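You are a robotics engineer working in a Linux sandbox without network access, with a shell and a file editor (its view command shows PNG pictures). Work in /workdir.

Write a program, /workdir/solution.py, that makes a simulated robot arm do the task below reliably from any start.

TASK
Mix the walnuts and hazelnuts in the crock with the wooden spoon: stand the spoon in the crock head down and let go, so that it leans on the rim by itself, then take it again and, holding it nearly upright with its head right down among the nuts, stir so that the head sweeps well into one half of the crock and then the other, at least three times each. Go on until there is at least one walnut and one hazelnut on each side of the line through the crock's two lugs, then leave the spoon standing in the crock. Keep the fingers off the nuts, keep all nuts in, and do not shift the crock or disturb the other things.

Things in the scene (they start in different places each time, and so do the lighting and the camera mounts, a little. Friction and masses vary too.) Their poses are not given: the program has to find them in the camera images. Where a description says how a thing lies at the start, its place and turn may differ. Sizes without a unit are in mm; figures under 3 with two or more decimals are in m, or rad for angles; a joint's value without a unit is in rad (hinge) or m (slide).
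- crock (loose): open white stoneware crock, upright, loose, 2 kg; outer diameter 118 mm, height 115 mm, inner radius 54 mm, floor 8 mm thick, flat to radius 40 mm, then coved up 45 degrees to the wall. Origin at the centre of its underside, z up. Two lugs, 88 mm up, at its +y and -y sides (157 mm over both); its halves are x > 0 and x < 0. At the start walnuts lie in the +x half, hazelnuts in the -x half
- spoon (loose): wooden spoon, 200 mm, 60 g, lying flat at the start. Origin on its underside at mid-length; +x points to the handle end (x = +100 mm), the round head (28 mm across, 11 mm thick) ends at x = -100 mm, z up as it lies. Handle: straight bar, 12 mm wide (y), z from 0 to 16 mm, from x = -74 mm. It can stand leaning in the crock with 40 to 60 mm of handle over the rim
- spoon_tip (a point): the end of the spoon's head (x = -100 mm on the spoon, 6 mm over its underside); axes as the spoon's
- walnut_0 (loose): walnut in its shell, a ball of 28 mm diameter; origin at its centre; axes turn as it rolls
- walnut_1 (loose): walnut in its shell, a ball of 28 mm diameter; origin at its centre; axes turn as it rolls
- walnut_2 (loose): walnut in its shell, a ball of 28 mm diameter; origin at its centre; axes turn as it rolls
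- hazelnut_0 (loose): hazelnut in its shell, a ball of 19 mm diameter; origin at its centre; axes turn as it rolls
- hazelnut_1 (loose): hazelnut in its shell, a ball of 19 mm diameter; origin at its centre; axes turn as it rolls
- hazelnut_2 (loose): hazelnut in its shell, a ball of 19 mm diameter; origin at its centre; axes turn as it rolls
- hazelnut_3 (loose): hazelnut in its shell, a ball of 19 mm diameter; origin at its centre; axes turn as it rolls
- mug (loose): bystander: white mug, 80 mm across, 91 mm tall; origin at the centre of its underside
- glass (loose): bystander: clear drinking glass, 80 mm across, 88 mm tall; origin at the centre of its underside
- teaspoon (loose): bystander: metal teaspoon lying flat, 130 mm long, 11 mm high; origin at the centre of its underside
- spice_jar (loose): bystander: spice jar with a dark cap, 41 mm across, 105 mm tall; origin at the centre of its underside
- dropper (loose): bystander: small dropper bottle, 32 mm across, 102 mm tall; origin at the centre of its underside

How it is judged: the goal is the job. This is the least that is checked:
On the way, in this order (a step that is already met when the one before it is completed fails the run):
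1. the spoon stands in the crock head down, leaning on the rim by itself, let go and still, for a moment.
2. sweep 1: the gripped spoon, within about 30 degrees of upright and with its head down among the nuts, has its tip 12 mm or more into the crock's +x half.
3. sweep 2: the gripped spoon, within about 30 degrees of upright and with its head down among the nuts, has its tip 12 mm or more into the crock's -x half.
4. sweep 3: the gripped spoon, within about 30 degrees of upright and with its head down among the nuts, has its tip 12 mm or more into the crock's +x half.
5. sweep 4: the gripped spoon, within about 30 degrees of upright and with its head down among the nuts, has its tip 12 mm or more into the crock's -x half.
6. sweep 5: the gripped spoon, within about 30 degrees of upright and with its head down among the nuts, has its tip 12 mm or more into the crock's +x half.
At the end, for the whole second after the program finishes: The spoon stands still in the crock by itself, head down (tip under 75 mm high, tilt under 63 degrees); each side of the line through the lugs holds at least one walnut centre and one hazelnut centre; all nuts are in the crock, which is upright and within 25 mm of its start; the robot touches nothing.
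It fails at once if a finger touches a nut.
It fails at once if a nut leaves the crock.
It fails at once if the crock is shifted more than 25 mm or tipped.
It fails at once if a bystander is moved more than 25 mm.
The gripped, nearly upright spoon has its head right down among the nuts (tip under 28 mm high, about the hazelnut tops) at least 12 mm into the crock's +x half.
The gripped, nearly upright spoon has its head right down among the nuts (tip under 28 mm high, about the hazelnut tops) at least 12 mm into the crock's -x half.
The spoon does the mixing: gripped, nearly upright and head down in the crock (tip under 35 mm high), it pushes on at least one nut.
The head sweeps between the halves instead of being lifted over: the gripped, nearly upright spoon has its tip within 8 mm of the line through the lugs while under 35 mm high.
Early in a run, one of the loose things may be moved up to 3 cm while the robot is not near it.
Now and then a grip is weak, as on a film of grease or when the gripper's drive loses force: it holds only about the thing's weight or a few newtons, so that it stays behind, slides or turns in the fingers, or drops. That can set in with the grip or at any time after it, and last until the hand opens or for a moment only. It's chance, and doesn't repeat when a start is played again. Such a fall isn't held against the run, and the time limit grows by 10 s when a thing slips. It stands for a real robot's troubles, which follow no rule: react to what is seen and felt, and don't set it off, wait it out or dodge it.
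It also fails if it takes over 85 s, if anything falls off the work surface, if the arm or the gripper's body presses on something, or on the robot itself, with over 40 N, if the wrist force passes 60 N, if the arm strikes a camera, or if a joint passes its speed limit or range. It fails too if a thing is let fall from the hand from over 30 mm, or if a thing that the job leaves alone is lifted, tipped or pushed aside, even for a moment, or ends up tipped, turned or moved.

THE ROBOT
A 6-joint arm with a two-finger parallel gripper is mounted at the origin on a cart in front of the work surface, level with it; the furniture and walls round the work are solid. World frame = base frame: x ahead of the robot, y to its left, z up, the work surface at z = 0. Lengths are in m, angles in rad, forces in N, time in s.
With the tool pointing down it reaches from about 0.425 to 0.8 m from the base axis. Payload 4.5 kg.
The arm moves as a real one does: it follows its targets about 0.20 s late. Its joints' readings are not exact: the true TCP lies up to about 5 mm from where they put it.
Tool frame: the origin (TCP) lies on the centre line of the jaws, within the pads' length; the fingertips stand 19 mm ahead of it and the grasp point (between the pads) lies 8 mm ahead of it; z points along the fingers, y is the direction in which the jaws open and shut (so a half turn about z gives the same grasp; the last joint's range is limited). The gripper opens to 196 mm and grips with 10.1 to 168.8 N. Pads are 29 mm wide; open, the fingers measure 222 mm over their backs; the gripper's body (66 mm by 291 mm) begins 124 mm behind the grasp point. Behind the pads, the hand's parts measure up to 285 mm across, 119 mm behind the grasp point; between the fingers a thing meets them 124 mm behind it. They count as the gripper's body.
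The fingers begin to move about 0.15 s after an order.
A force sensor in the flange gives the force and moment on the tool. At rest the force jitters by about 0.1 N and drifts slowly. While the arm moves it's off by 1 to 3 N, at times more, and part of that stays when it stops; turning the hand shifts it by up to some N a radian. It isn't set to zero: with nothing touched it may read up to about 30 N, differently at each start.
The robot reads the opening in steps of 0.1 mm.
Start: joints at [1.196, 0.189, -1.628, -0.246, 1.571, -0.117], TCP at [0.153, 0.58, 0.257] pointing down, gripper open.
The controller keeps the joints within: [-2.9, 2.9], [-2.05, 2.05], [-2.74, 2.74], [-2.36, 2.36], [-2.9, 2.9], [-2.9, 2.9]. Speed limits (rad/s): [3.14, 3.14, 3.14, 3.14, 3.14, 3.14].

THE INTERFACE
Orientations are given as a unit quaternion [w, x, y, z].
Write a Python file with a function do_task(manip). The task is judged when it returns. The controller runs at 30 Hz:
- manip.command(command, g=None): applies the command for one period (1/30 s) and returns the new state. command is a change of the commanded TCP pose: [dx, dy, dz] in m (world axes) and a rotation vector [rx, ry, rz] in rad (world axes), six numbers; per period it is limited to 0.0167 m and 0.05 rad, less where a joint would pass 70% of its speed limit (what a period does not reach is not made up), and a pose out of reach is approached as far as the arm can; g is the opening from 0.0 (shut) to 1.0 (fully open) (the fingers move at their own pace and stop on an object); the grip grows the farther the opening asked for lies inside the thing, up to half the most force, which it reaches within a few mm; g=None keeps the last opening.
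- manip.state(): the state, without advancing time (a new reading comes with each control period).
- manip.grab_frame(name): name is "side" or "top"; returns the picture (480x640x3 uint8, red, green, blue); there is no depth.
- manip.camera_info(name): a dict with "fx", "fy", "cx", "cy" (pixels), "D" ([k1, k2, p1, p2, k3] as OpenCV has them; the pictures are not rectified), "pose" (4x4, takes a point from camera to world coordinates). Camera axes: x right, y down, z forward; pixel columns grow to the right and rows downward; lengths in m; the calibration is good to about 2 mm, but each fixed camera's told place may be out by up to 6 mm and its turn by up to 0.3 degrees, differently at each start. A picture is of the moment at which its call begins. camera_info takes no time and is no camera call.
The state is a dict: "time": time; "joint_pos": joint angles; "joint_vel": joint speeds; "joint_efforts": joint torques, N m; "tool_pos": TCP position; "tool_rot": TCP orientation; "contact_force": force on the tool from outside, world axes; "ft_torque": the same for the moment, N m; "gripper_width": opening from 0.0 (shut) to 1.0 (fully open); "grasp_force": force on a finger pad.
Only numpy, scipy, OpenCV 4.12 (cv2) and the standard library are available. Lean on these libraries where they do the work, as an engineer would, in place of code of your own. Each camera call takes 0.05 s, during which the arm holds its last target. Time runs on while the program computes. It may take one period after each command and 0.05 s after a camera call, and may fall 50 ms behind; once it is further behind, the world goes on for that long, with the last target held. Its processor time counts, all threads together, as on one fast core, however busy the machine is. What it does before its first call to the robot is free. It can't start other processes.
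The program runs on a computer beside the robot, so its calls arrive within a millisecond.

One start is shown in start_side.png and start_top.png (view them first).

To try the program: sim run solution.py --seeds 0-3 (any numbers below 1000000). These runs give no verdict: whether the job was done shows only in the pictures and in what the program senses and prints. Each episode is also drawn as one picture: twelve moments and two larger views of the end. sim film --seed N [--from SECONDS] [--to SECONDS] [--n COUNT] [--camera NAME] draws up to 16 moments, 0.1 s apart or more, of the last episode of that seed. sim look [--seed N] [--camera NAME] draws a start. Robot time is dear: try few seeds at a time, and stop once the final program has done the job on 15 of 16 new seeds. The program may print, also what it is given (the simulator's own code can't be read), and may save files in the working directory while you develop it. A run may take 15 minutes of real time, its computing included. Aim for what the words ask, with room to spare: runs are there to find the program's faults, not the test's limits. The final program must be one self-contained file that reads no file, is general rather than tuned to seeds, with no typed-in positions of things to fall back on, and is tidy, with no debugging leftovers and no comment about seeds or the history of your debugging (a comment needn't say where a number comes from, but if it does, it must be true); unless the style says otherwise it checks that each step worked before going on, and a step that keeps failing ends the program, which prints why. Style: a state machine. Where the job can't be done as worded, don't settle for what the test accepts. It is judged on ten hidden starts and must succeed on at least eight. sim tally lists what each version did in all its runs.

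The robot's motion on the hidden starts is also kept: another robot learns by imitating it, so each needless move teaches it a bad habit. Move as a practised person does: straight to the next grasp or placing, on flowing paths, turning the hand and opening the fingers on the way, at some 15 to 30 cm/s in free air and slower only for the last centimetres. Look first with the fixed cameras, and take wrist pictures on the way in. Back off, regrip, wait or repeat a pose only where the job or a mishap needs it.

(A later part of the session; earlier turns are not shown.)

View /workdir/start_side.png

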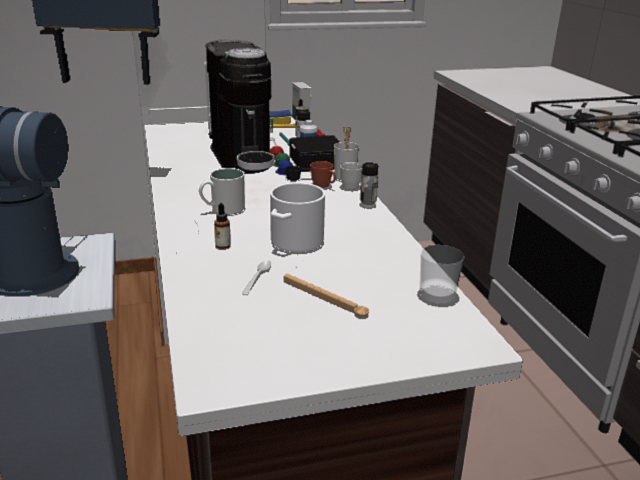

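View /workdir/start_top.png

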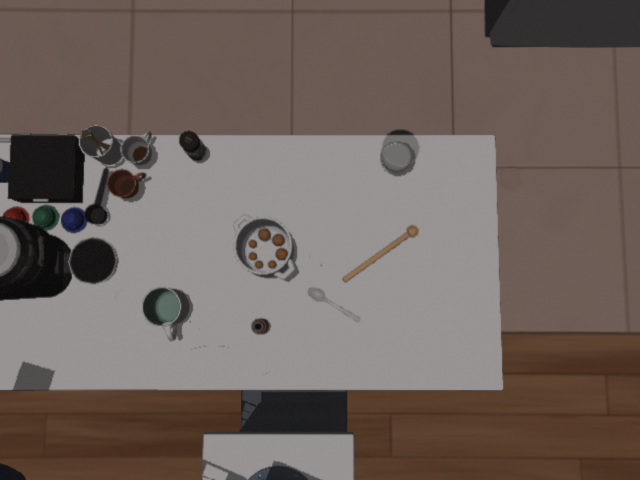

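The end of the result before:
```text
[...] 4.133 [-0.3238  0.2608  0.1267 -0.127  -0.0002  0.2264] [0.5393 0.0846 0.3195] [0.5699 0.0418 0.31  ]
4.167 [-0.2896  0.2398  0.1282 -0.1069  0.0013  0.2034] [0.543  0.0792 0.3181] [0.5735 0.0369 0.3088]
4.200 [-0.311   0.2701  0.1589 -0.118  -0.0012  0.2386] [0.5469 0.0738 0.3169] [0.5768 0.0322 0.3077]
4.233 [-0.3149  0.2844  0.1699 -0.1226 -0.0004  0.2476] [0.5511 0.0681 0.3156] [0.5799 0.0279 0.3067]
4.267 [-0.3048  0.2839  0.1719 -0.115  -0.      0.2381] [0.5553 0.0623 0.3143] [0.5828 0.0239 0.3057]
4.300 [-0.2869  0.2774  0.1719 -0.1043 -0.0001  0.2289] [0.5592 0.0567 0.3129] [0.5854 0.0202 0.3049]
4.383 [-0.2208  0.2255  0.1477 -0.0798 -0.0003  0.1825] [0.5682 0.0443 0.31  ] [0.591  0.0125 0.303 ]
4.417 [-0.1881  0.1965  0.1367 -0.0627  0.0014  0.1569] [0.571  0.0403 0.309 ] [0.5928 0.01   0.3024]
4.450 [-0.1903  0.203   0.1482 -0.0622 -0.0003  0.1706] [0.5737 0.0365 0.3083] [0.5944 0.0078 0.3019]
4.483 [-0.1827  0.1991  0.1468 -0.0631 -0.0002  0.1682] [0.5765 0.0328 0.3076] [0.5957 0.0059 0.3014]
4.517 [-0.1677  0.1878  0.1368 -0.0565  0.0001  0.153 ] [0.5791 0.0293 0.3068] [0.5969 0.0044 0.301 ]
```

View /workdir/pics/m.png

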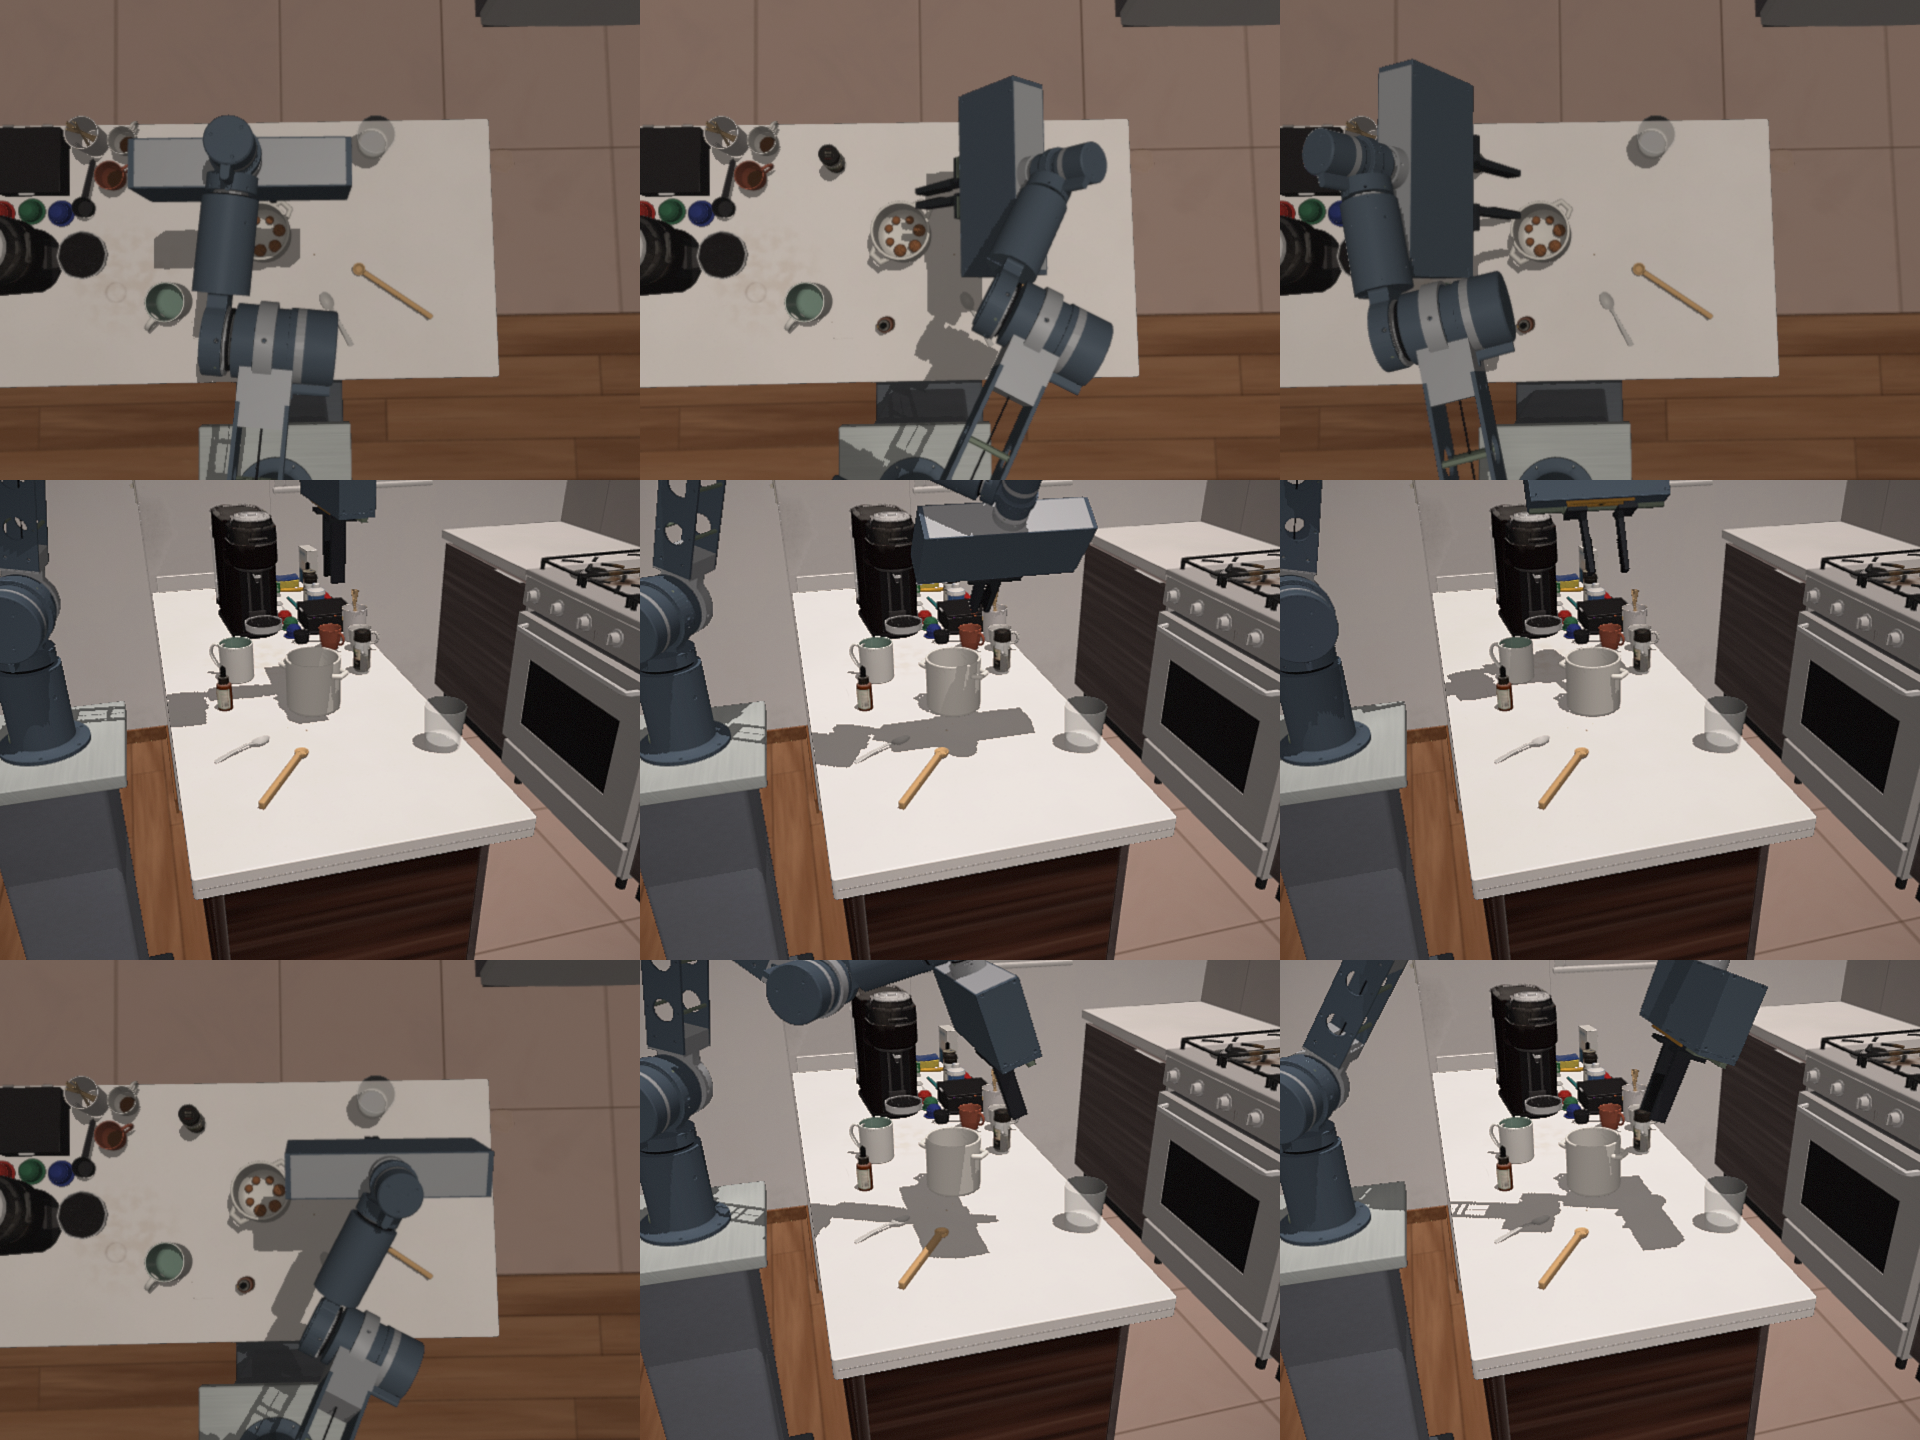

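```bash
cd /workdir; cat > dev/fitkin.py <<'E'
import pickle,numpy as np,cv2
from scipy.spatial.transform import Rotation as R
from scipy.optimize import least_squares
np.set_printoptions(precision=4,suppress=True,linewidth=170)
log,fr,ti,si=pickle.load(open('data/kin.pkl','rb'))
q=np.array([s['joint_pos'] for s,_,_ in log]);p=np.array([s['tool_pos'] for s,_,_ in log]);Q=R.from_quat([s['tool_rot'] for s,_,_ in log],scalar_first=True)
Rz=lambda a:R.from_euler('z',a);Ry=lambda a:R.from_euler('y',a);Rx=lambda a:R.from_euler('x',a)
ph=q[:,1]-q[:,2]+q[:,3]
import itertools
for s5,s6,ax in itertools.product((1,-1),(1,-1),'xz'):
    M=Rz(q[:,0])*Ry(ph-np.pi/2)*R.from_euler(ax,s5*(q[:,4]-np.pi/2))*Rz(s6*q[:,5])
    D=M.inv()*Q; print(s5,s6,ax,(D*D[0].inv()).magnitude().max(), D[0].as_matrix().round(2).tolist())
A=[]
F=[Rz(q[:,0]),Rz(q[:,0])*Ry(q[:,1]),Rz(q[:,0])*Ry(q[:,1]-q[:,2]),Rz(q[:,0])*Ry(ph-np.pi/2),Q]
cols=[(0,0),(0,1),(0,2),(1,0),(1,2),(2,0),(2,2),(3,0),(3,2),(4,0),(4,1),(4,2)]
A=np.stack([F[i].as_matrix()[:,:,j].ravel() for i,j in cols],1)
x,res,_,sv=np.linalg.lstsq(A,p.ravel(),rcond=None);print(list(zip(cols,x.round(4))),np.abs(A@x-p.ravel()).max(),sv)
E
python3 dev/fitkin.py
```

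```text
1 1 x 3.1360577778976135 [[0.97, 0.23, 0.0], [0.23, -0.97, -0.0], [0.0, 0.0, -1.0]]
1 1 z 3.1365755323126976 [[0.97, 0.23, 0.0], [0.23, -0.97, -0.0], [-0.0, 0.0, -1.0]]
1 -1 x 7.109158806155333e-16 [[1.0, 0.0, 0.0], [0.0, -1.0, -0.0], [0.0, 0.0, -1.0]]
1 -1 z 0.8498979251269174 [[1.0, 0.0, -0.0], [0.0, -1.0, -0.0], [-0.0, 0.0, -1.0]]
-1 1 x 3.136837521367076 [[0.97, 0.23, 0.0], [0.23, -0.97, -0.0], [-0.0, 0.0, -1.0]]
-1 1 z 3.120405231266556 [[0.97, 0.23, 0.0], [0.23, -0.97, -0.0], [-0.0, 0.0, -1.0]]
-1 -1 x 1.2113259192356969 [[1.0, 0.0, -0.0], [-0.0, -1.0, -0.0], [-0.0, 0.0, -1.0]]
-1 -1 z 0.8499038314766479 [[1.0, -0.0, -0.0], [-0.0, -1.0, -0.0], [-0.0, 0.0, -1.0]]
[((0, 0), np.float64(-0.0)), ((0, 1), np.float64(0.0701)), ((0, 2), np.float64(0.2644)), ((1, 0), np.float64(0.0)), ((1, 2), np.float64(0.3739)), ((2, 0), np.float64(-0.0)), ((2, 2), np.float64(0.3106)), ((3, 0), np.float64(0.2245)), ((3, 2), np.float64(0.0)), ((4, 0), np.float64(-0.0)), ((4, 1), np.float64(-0.0)), ((4, 2), np.float64(0.2986))] 6.661338147750939e-16 [50.3434 49.0347 30.3325 13.2413 11.171   6.8892  5.0236  4.0496  2.6308  2.6106  1.2306  0.7787]
```

```bash
cd /workdir; cat > dev/col.py <<'E'
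import pickle,numpy as np,cv2
np.set_printoptions(precision=3,suppress=True,linewidth=170)
c=[(177,88),(140,142),(153,88),(206,125),(117,125),(121,103),(180,131),(112,128),(113,192),(146,85),(214,108),(186,172),(76,152),(157,152),(129,170),(190,103)]
rows=[]
for s in range(16):
    d=pickle.load(open(f'data/f{s}.pkl','rb'));x,y=c[s];x+=120;y+=90
    im=d['top'].astype(float)+1
    w=np.median(im[150:370,200:480].reshape(-1,3),0); n=im/w
    a=np.log(n[...,0]/n[...,2]); h=np.log(n[...,0]/n[...,1])/np.maximum(a,.05)
    m=a>.5; yy,xx=np.mgrid[:480,:640]
    nut=m&(np.hypot(xx-x,yy-y)<28); sp=m&(xx>325)&(xx<500)&(yy>150)&(yy<360)&(np.hypot(xx-x,yy-y)>32)
    im=d['side'].astype(float)+1;w2=np.median(im[240:350,200:430].reshape(-1,3),0); n2=im/w2
    a2=np.log(n2[...,0]/n2[...,2]); h2=np.log(n2[...,0]/n2[...,1])/np.maximum(a2,.05); s2=(a2>.45)&(xx>200)&(xx<430)&(yy>255)&(yy<370)
    P=lambda v:np.percentile(v,[3,50,97])
    print(s,w,w2,'nut',P(a[nut]),P(h[nut]),'sp',P(a[sp]),P(h[sp]),'side',P(a2[s2]),P(h2[s2]))
    if s in(2,4,11): rows.append(np.hstack([cv2.applyColorMap(np.clip((H-.1)*400,0,255).astype(np.uint8),cv2.COLORMAP_JET)*(A>.35)[...,None] for A,H in((a,h),(a2,h2))]))
cv2.imwrite('pics/m.png',np.vstack(rows))
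E
python3 dev/col.py
```

View /workdir/pics/m.png

```text
0 [148. 142. 138.] [226. 222. 222.] nut [0.532 0.721 0.773] [0.453 0.485 0.527] sp [0.501 0.503 0.513] [0.443 0.452 0.468] side [0.489 0.526 0.562] [0.43  0.456 0.488]
1 [149. 140. 133.] [227. 219. 211.] nut [0.542 0.747 0.814] [0.46  0.497 0.553] sp [0.501 0.513 0.641] [0.338 0.357 0.518] side [0.482 0.556 0.62 ] [0.371 0.391 0.419]
2 [155. 148. 143.] [239. 235. 234.] nut [0.519 0.726 0.805] [0.413 0.453 0.51 ] sp [0.502 0.517 0.534] [0.369 0.386 0.403] side [0.479 0.538 0.569] [0.356 0.392 0.417]
Traceback (most recent call last):
  File "/workdir/dev/col.py", line 15, in <module>
    print(s,w,w2,'nut',P(a[nut]),P(h[nut]),'sp',P(a[sp]),P(h[sp]),'side',P(a2[s2]),P(h2[s2]))
                                                ~^^^^^^^
  File "/workdir/dev/col.py", line 14, in <lambda>
    P=lambda v:np.percentile(v,[3,50,97])
               ~~~~~~~~~~~~~^^^^^^^^^^^^^
IndexError: index -1 is out of bounds for axis 0 with size 0
```

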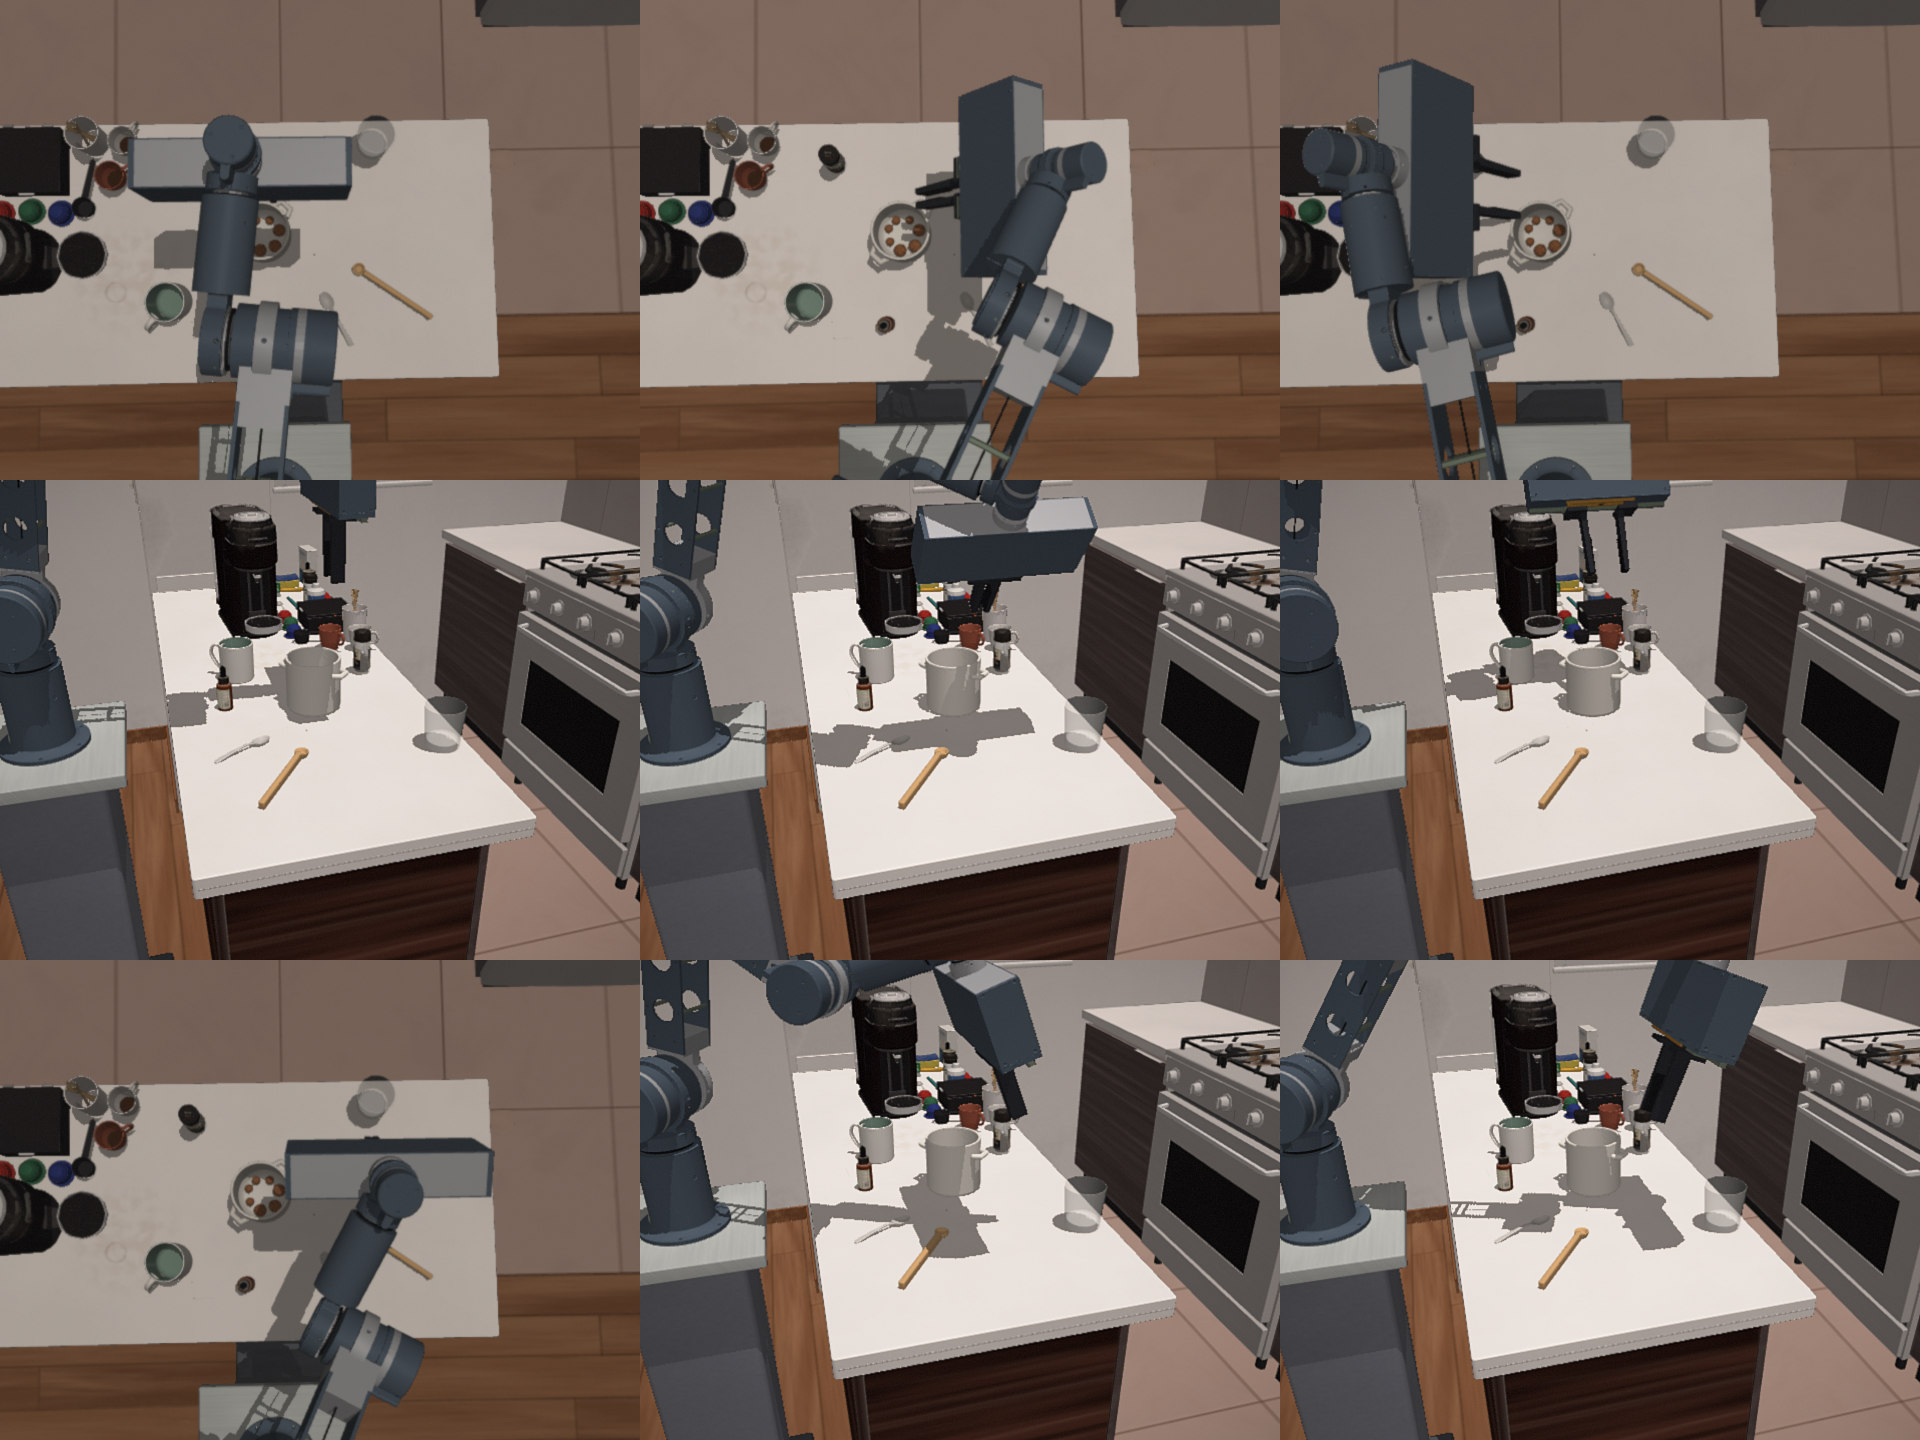

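```bash
cd /workdir; sed -i 's/m=a>.5;/m=a>.35;/; s/a2>.45/a2>.35/; s/A>.35/A>.25/; s/print(s,w,w2,/print(s,/' dev/col.py; python3 dev/col.py
```

View /workdir/pics/m.png

```text
0 nut [0.389 0.711 0.771] [0.454 0.489 0.55 ] sp [0.378 0.479 0.5  ] [0.435 0.459 0.491] side [0.379 0.524 0.562] [0.43  0.457 0.497]
1 nut [0.385 0.734 0.813] [0.46  0.501 0.586] sp [0.359 0.504 0.631] [0.338 0.365 0.524] side [0.433 0.555 0.62 ] [0.371 0.391 0.437]
2 nut [0.376 0.708 0.803] [0.414 0.458 0.538] sp [0.369 0.511 0.531] [0.369 0.388 0.417] side [0.402 0.537 0.568] [0.357 0.392 0.425]
3 nut [0.377 0.706 0.769] [0.42  0.462 0.538] sp [0.376 0.473 0.491] [0.366 0.385 0.415] side [0.394 0.509 0.578] [0.379 0.405 0.441]
4 nut [0.39  0.782 0.831] [0.444 0.476 0.573] sp [0.373 0.474 0.544] [0.274 0.367 0.432] side [0.368 0.484 0.521] [0.411 0.431 0.47 ]
5 nut [0.381 0.846 0.911] [0.427 0.454 0.557] sp [0.368 0.486 0.568] [0.141 0.314 0.535] side [0.378 0.582 0.689] [0.279 0.391 0.44 ]
6 nut [0.37  0.501 0.57 ] [0.454 0.498 0.558] sp [0.352 0.387 0.521] [0.256 0.394 0.578] side [0.412 0.53  0.621] [0.381 0.407 0.449]
7 nut [0.396 0.768 0.832] [0.434 0.469 0.548] sp [0.374 0.554 0.718] [0.366 0.404 0.563] side [0.428 0.56  0.652] [0.357 0.405 0.453]
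8 nut [0.382 0.881 0.936] [0.436 0.464 0.567] sp [0.373 0.511 0.642] [0.14  0.302 0.543] side [0.369 0.477 0.523] [0.369 0.467 0.529]
9 nut [0.396 0.779 0.847] [0.42  0.453 0.55 ] sp [0.359 0.508 0.562] [0.338 0.411 0.466] side [0.353 0.472 0.51 ] [0.41  0.475 0.554]
10 nut [0.371 0.536 0.634] [0.504 0.537 0.591] sp [0.388 0.502 0.569] [0.381 0.424 0.556] side [0.354 0.379 0.458] [0.406 0.431 0.46 ]
11 nut [0.378 0.686 0.808] [0.415 0.465 0.546] sp [0.381 0.518 0.534] [0.407 0.426 0.462] side [0.352 0.399 0.46 ] [0.426 0.448 0.476]
12 nut [0.387 0.75  0.806] [0.434 0.468 0.562] sp [0.373 0.498 0.681] [0.371 0.403 0.551] side [0.409 0.531 0.639] [0.372 0.403 0.442]
13 nut [0.364 0.467 0.549] [0.516 0.552 0.596] sp [0.365 0.444 0.47 ] [0.383 0.405 0.435] side [0.379 0.561 0.606] [0.36  0.381 0.431]
14 nut [0.377 0.707 0.785] [0.419 0.463 0.542] sp [0.383 0.484 0.505] [0.342 0.366 0.394] side [0.368 0.515 0.579] [0.344 0.371 0.412]
15 nut [0.364 0.516 0.624] [0.509 0.541 0.596] sp [0.359 0.42  0.441] [0.361 0.393 0.418] side [0.393 0.53  0.608] [0.344 0.376 0.411]
```

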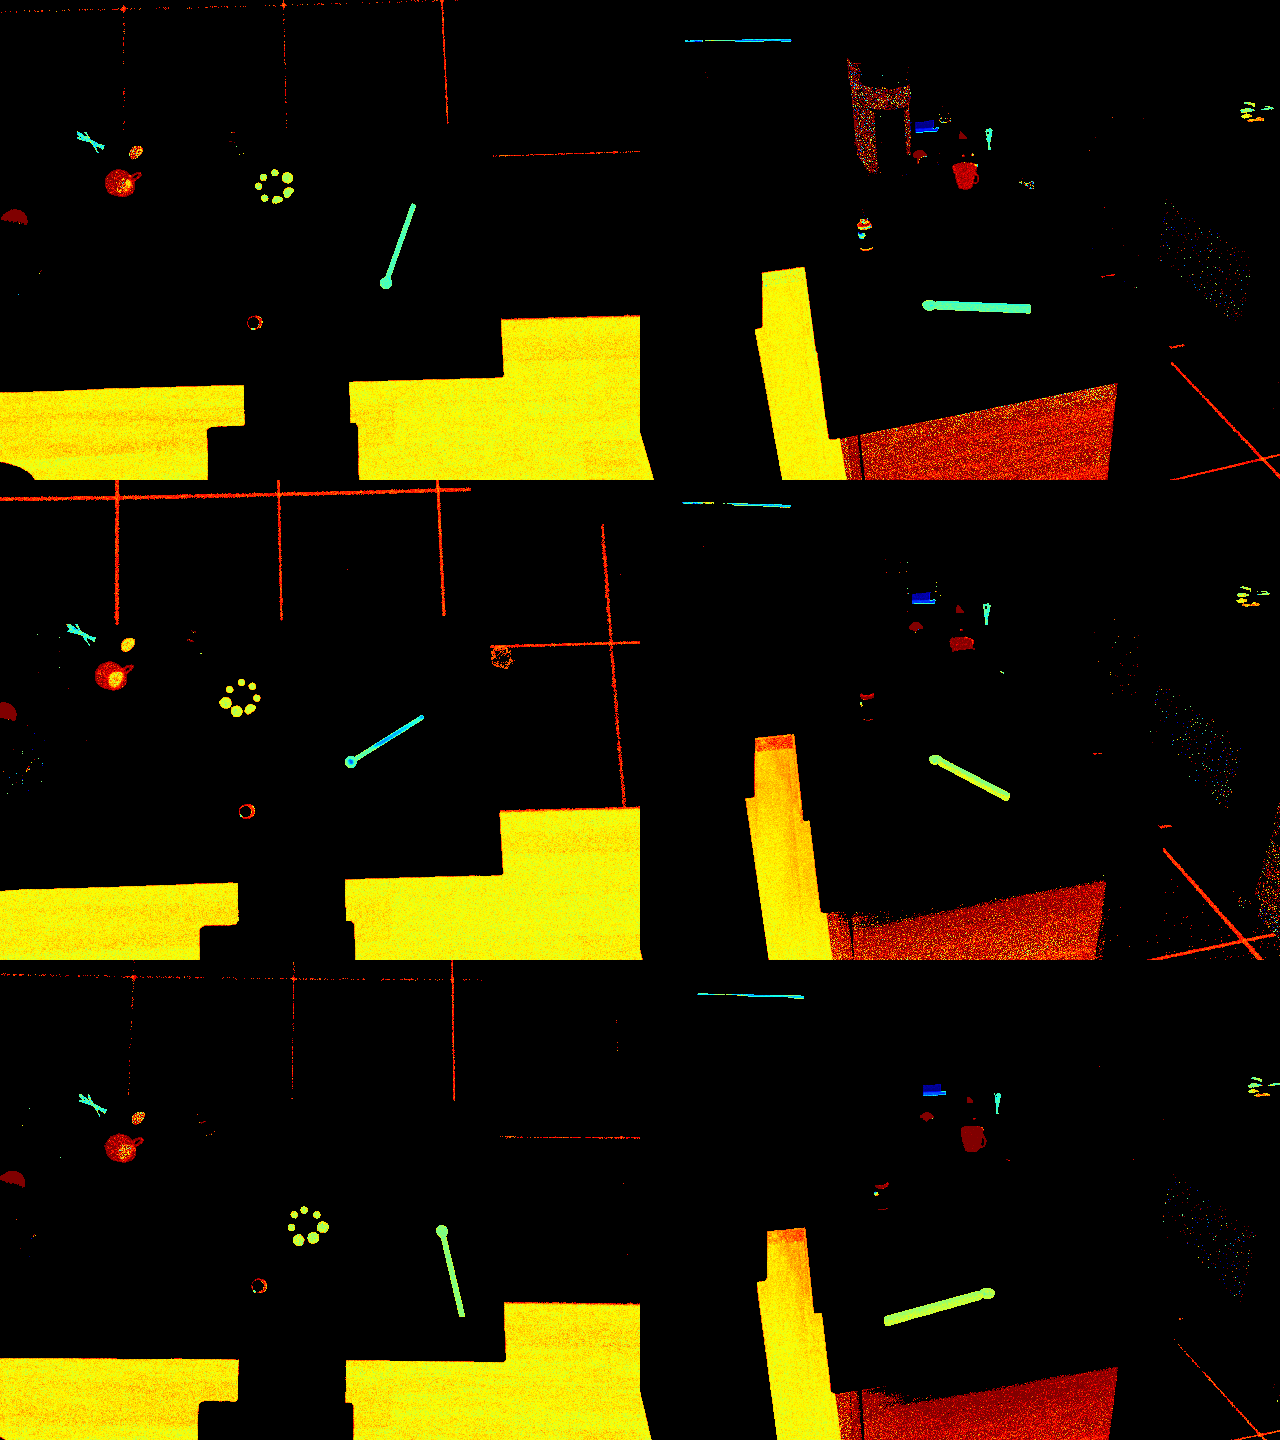

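```bash
cd /workdir; mkdir -p looks; for s in $(seq 100 169); do f=$(sim look --seed $s --camera top | awk '{print $2}'); mv $f looks/t$s.png; done
python3 - <<'E'
import cv2,numpy as np
ims=[]
for s in range(100,170):
    im=cv2.convertScaleAbs(cv2.imread(f'looks/t{s}.png')[110:390,200:500],alpha=1.4); cv2.putText(im,str(s),(5,270),0,.6,(0,0,255),2); ims.append(im)
for k in range(2): cv2.imwrite(f'pics/m{k}.png',np.vstack([np.hstack(ims[k*35+i*7:k*35+i*7+7]) for i in range(5)]))
E
```

View /workdir/pics/m0.png

View /workdir/pics/m1.png

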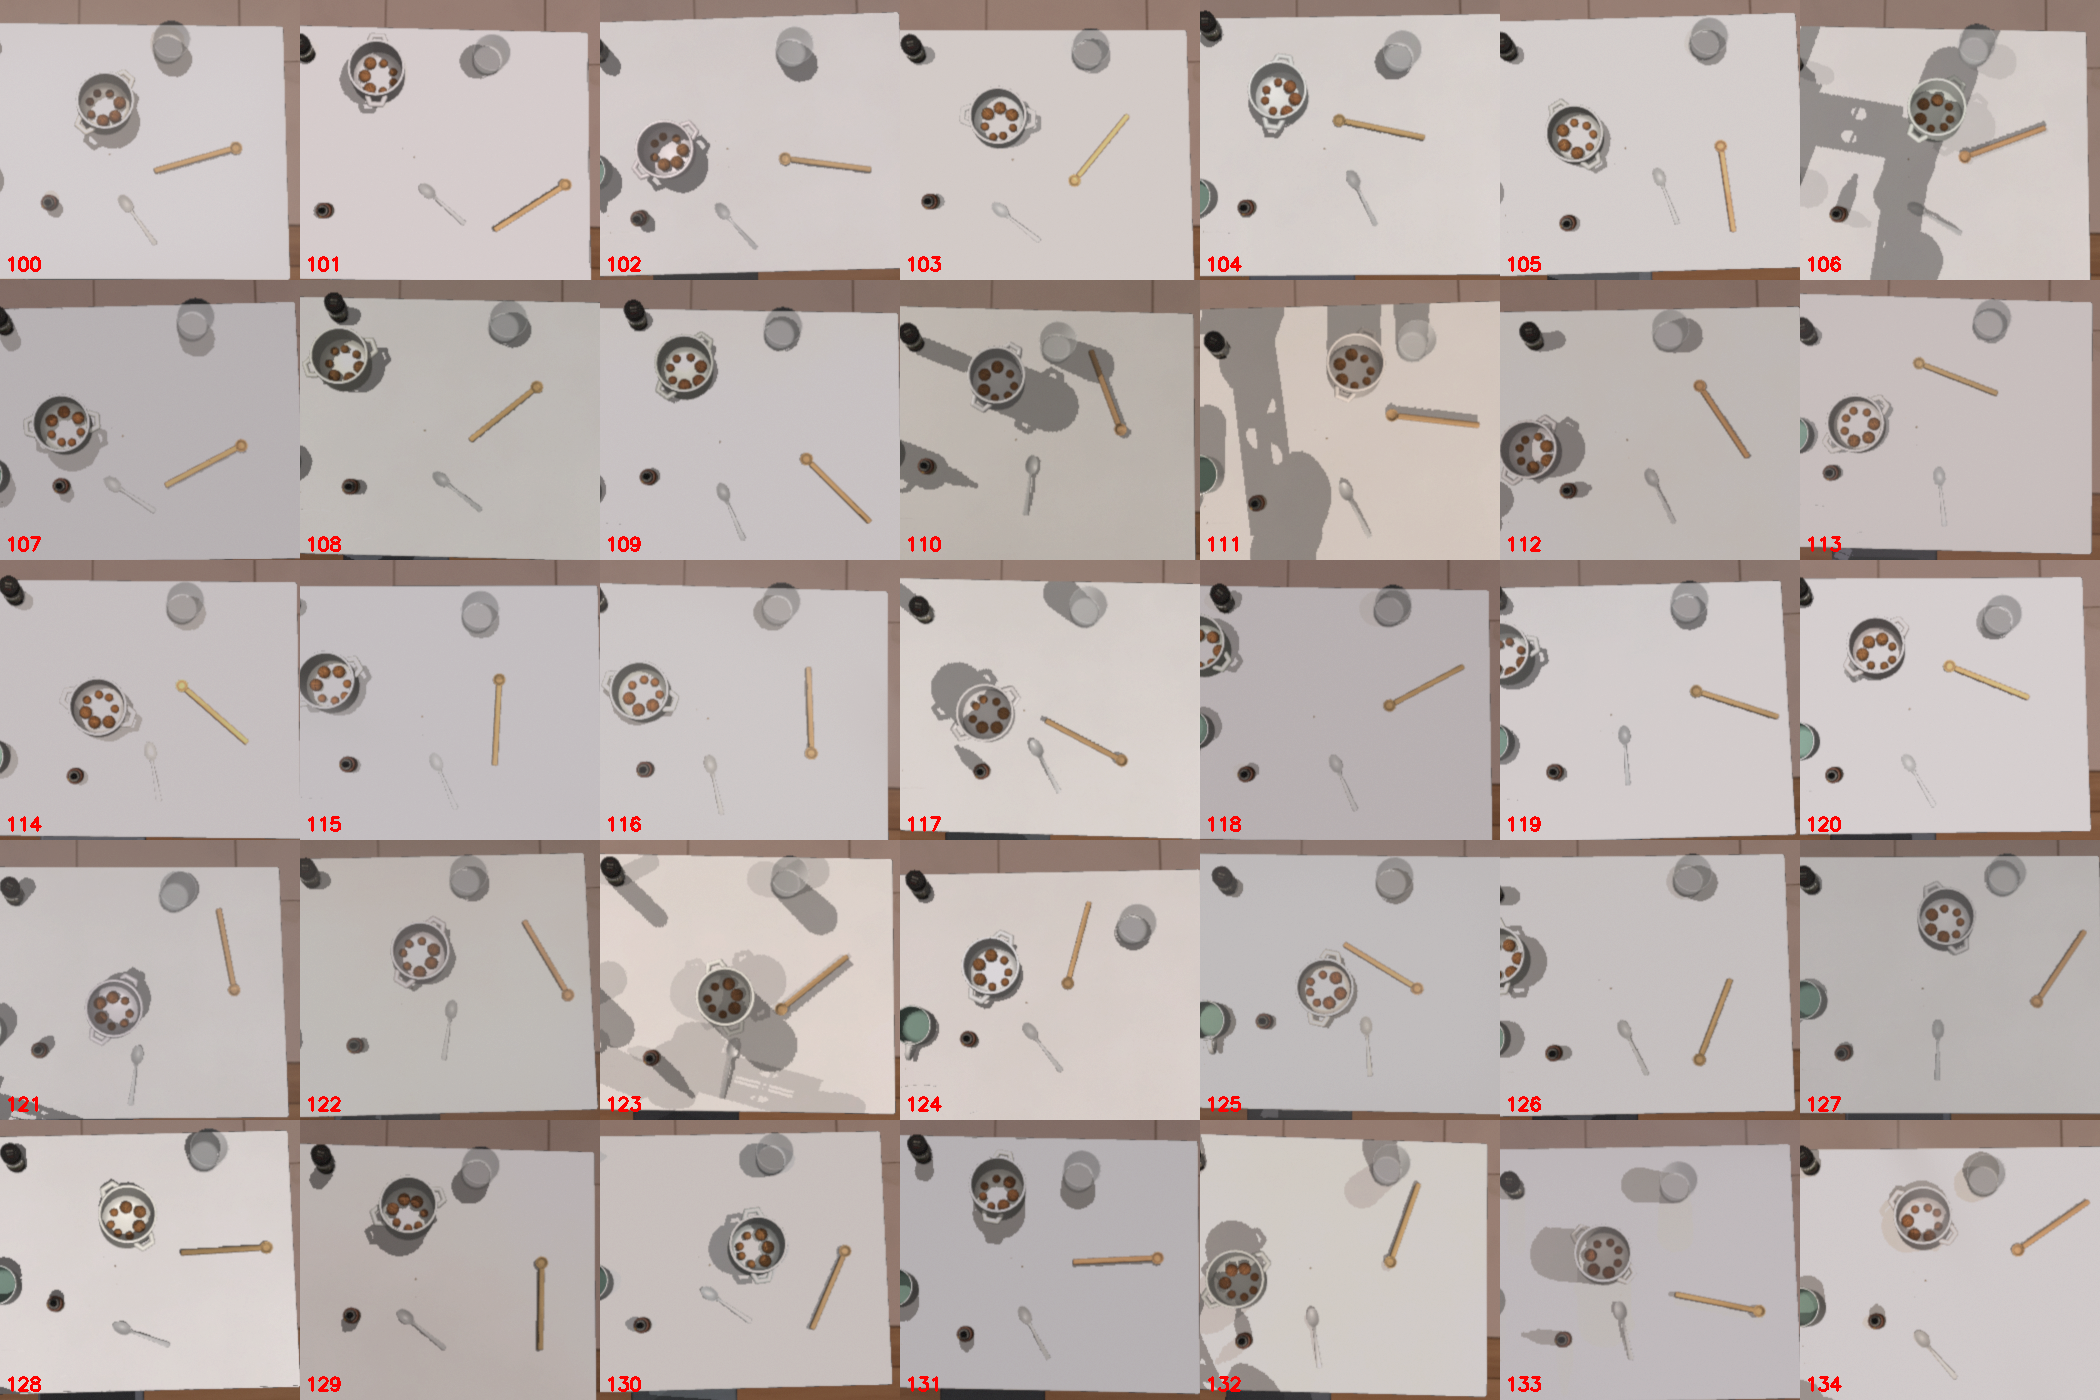

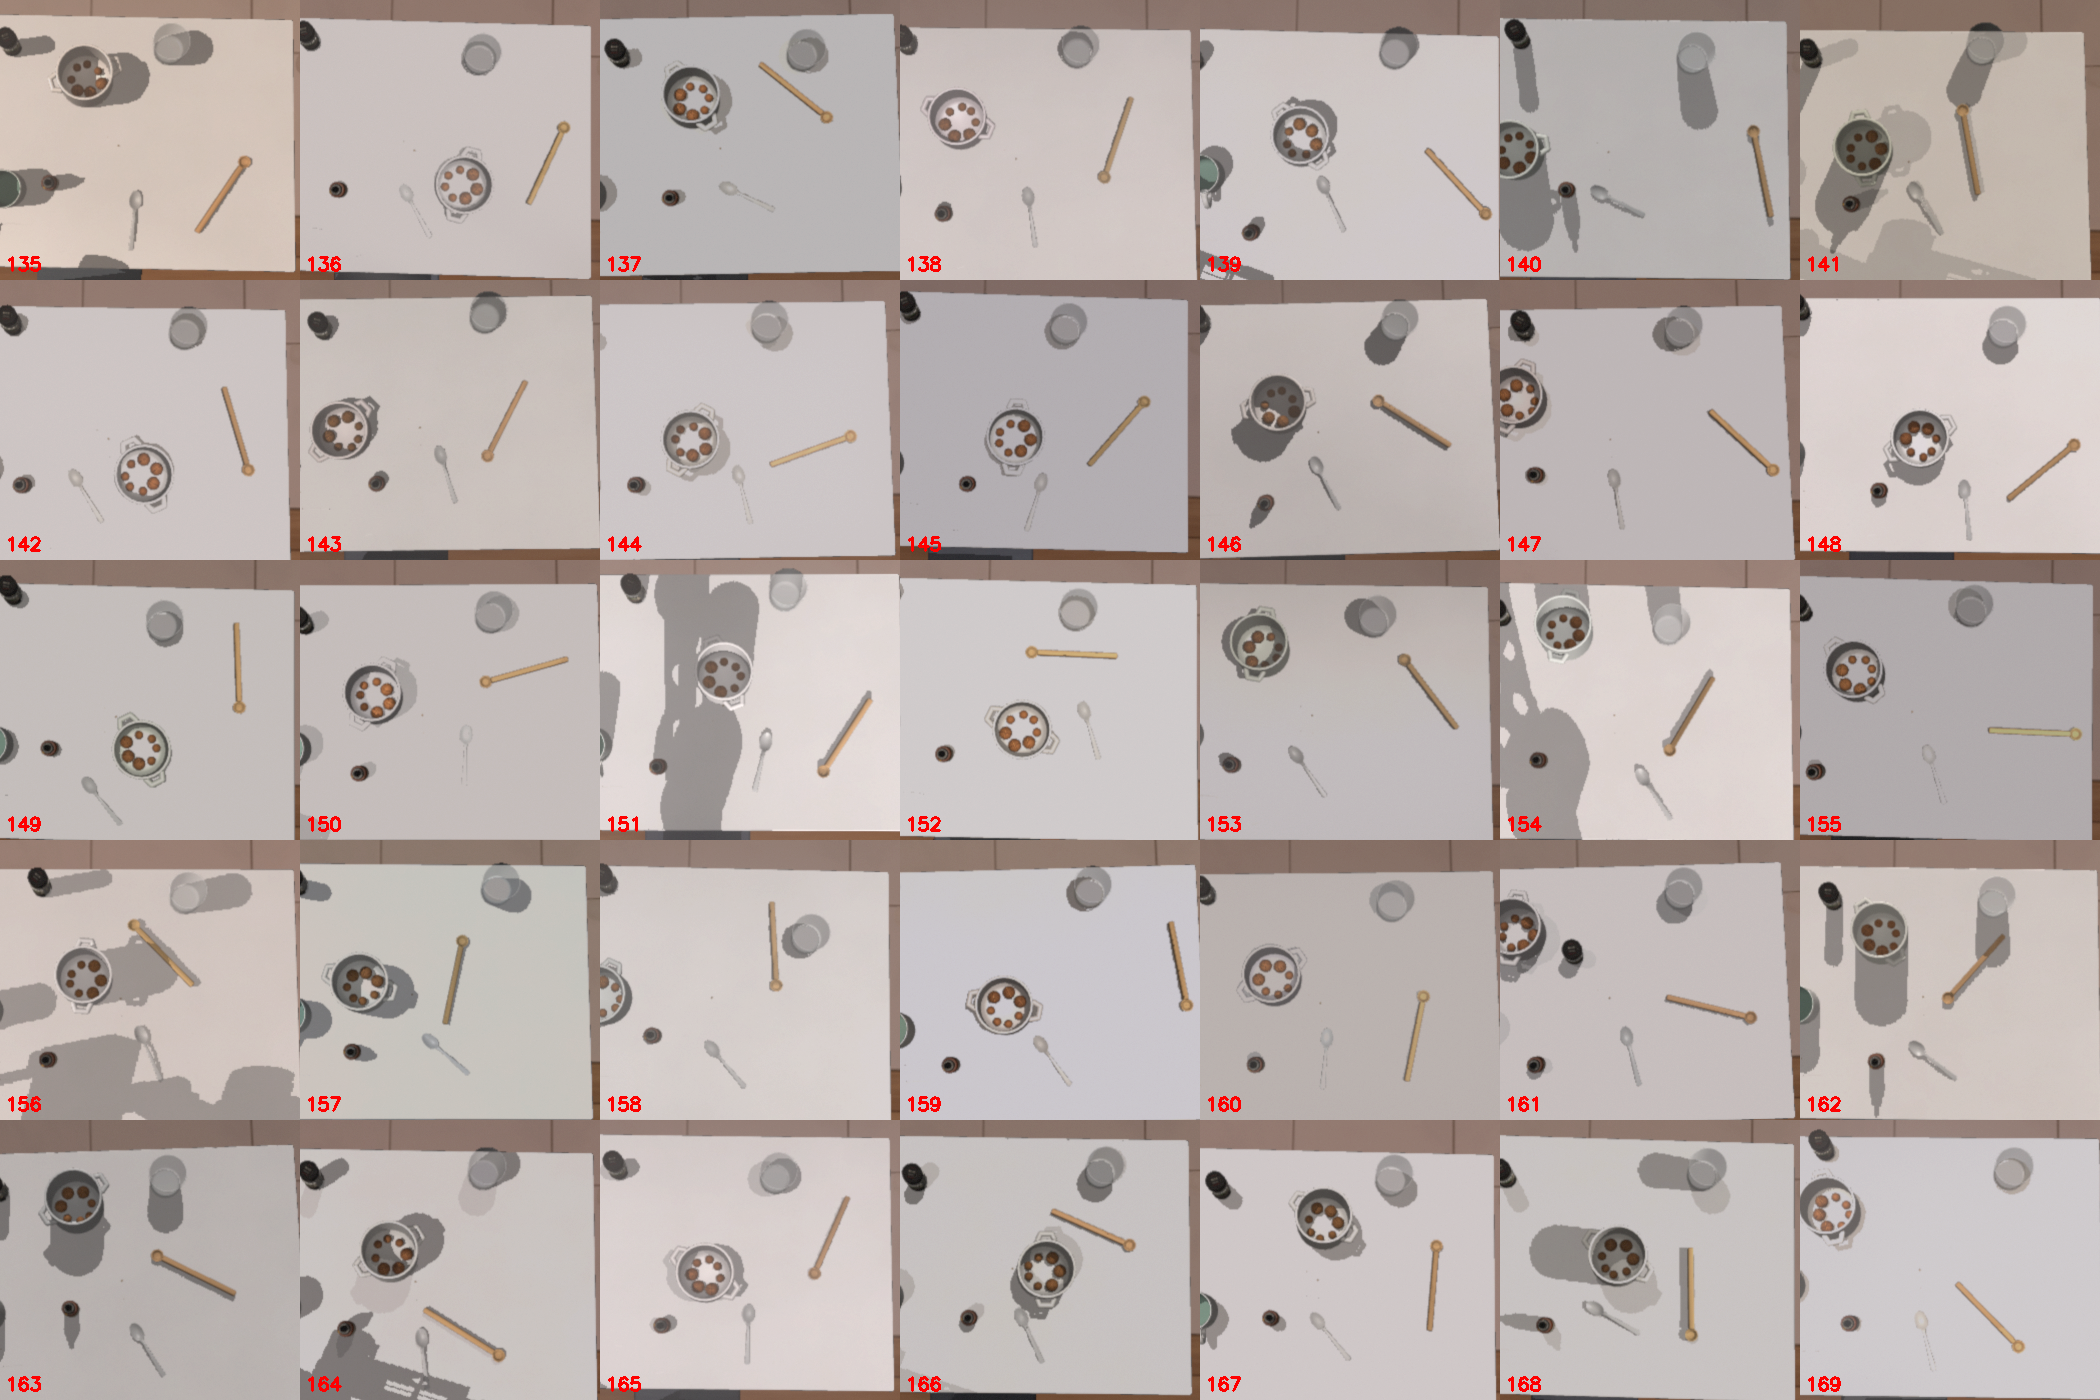

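```bash
cd /workdir; cat > dev/ov.py <<'E'
import pickle,numpy as np,cv2,itertools
from scipy.spatial.transform import Rotation as R
log,fr,ti,si=pickle.load(open('data/kin.pkl','rb'))
def proj(i,P):
    T=np.linalg.inv(i['pose']);K=np.array([[i['fx'],0,i['cx']],[0,i['fy'],i['cy']],[0,0,1]])
    return cv2.projectPoints(np.array(P,float),cv2.Rodrigues(T[:3,:3])[0],T[:3,3],K,i['D'])[0][:,0]
out=[]
for k,c in((1,1),(2,1),(3,1),(4,1),(1,2),(2,2),(3,2),(4,2)):
    s=fr[k][0];im=fr[k][c];i=(ti,si)[c-1];M=R.from_quat(s['tool_rot'],scalar_first=True).as_matrix();w=s['gripper_width']*.098
    boxes=[((-.033,.033),(-.1455,.1455),(-.116,-.216)),((-.0145,.0145),(w,w+.013),(.019,-.11)),((-.0145,.0145),(-w,-w-.013),(.019,-.11))]
    cen=proj(i,[s['tool_pos']+M@[0,0,-.11]])[0].astype(int)
    o=cen-[120,120];Z=2
    big=cv2.warpAffine(im[...,::-1],np.array([[Z,0,-o[0]*Z],[0,Z,-o[1]*Z]],float),(480,480),flags=cv2.INTER_CUBIC);big=(255*(big/255.)**.6).astype(np.uint8)
    for b in boxes:
        V=np.array(list(itertools.product(*b)));u=(proj(i,V@M.T+s['tool_pos'])-o)*Z
        for a in range(8):
            for d in(1,2,4):
                if not a&d: cv2.line(big,tuple((u[a]*16).astype(int)),tuple((u[a|d]*16).astype(int)),(0,0,255),1,cv2.LINE_AA,4)
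    out.append(big)
cv2.imwrite('pics/m.png',np.vstack([np.hstack(out[:4]),np.hstack(out[4:])]))
E
python3 dev/ov.py
```

View /workdir/pics/m.png

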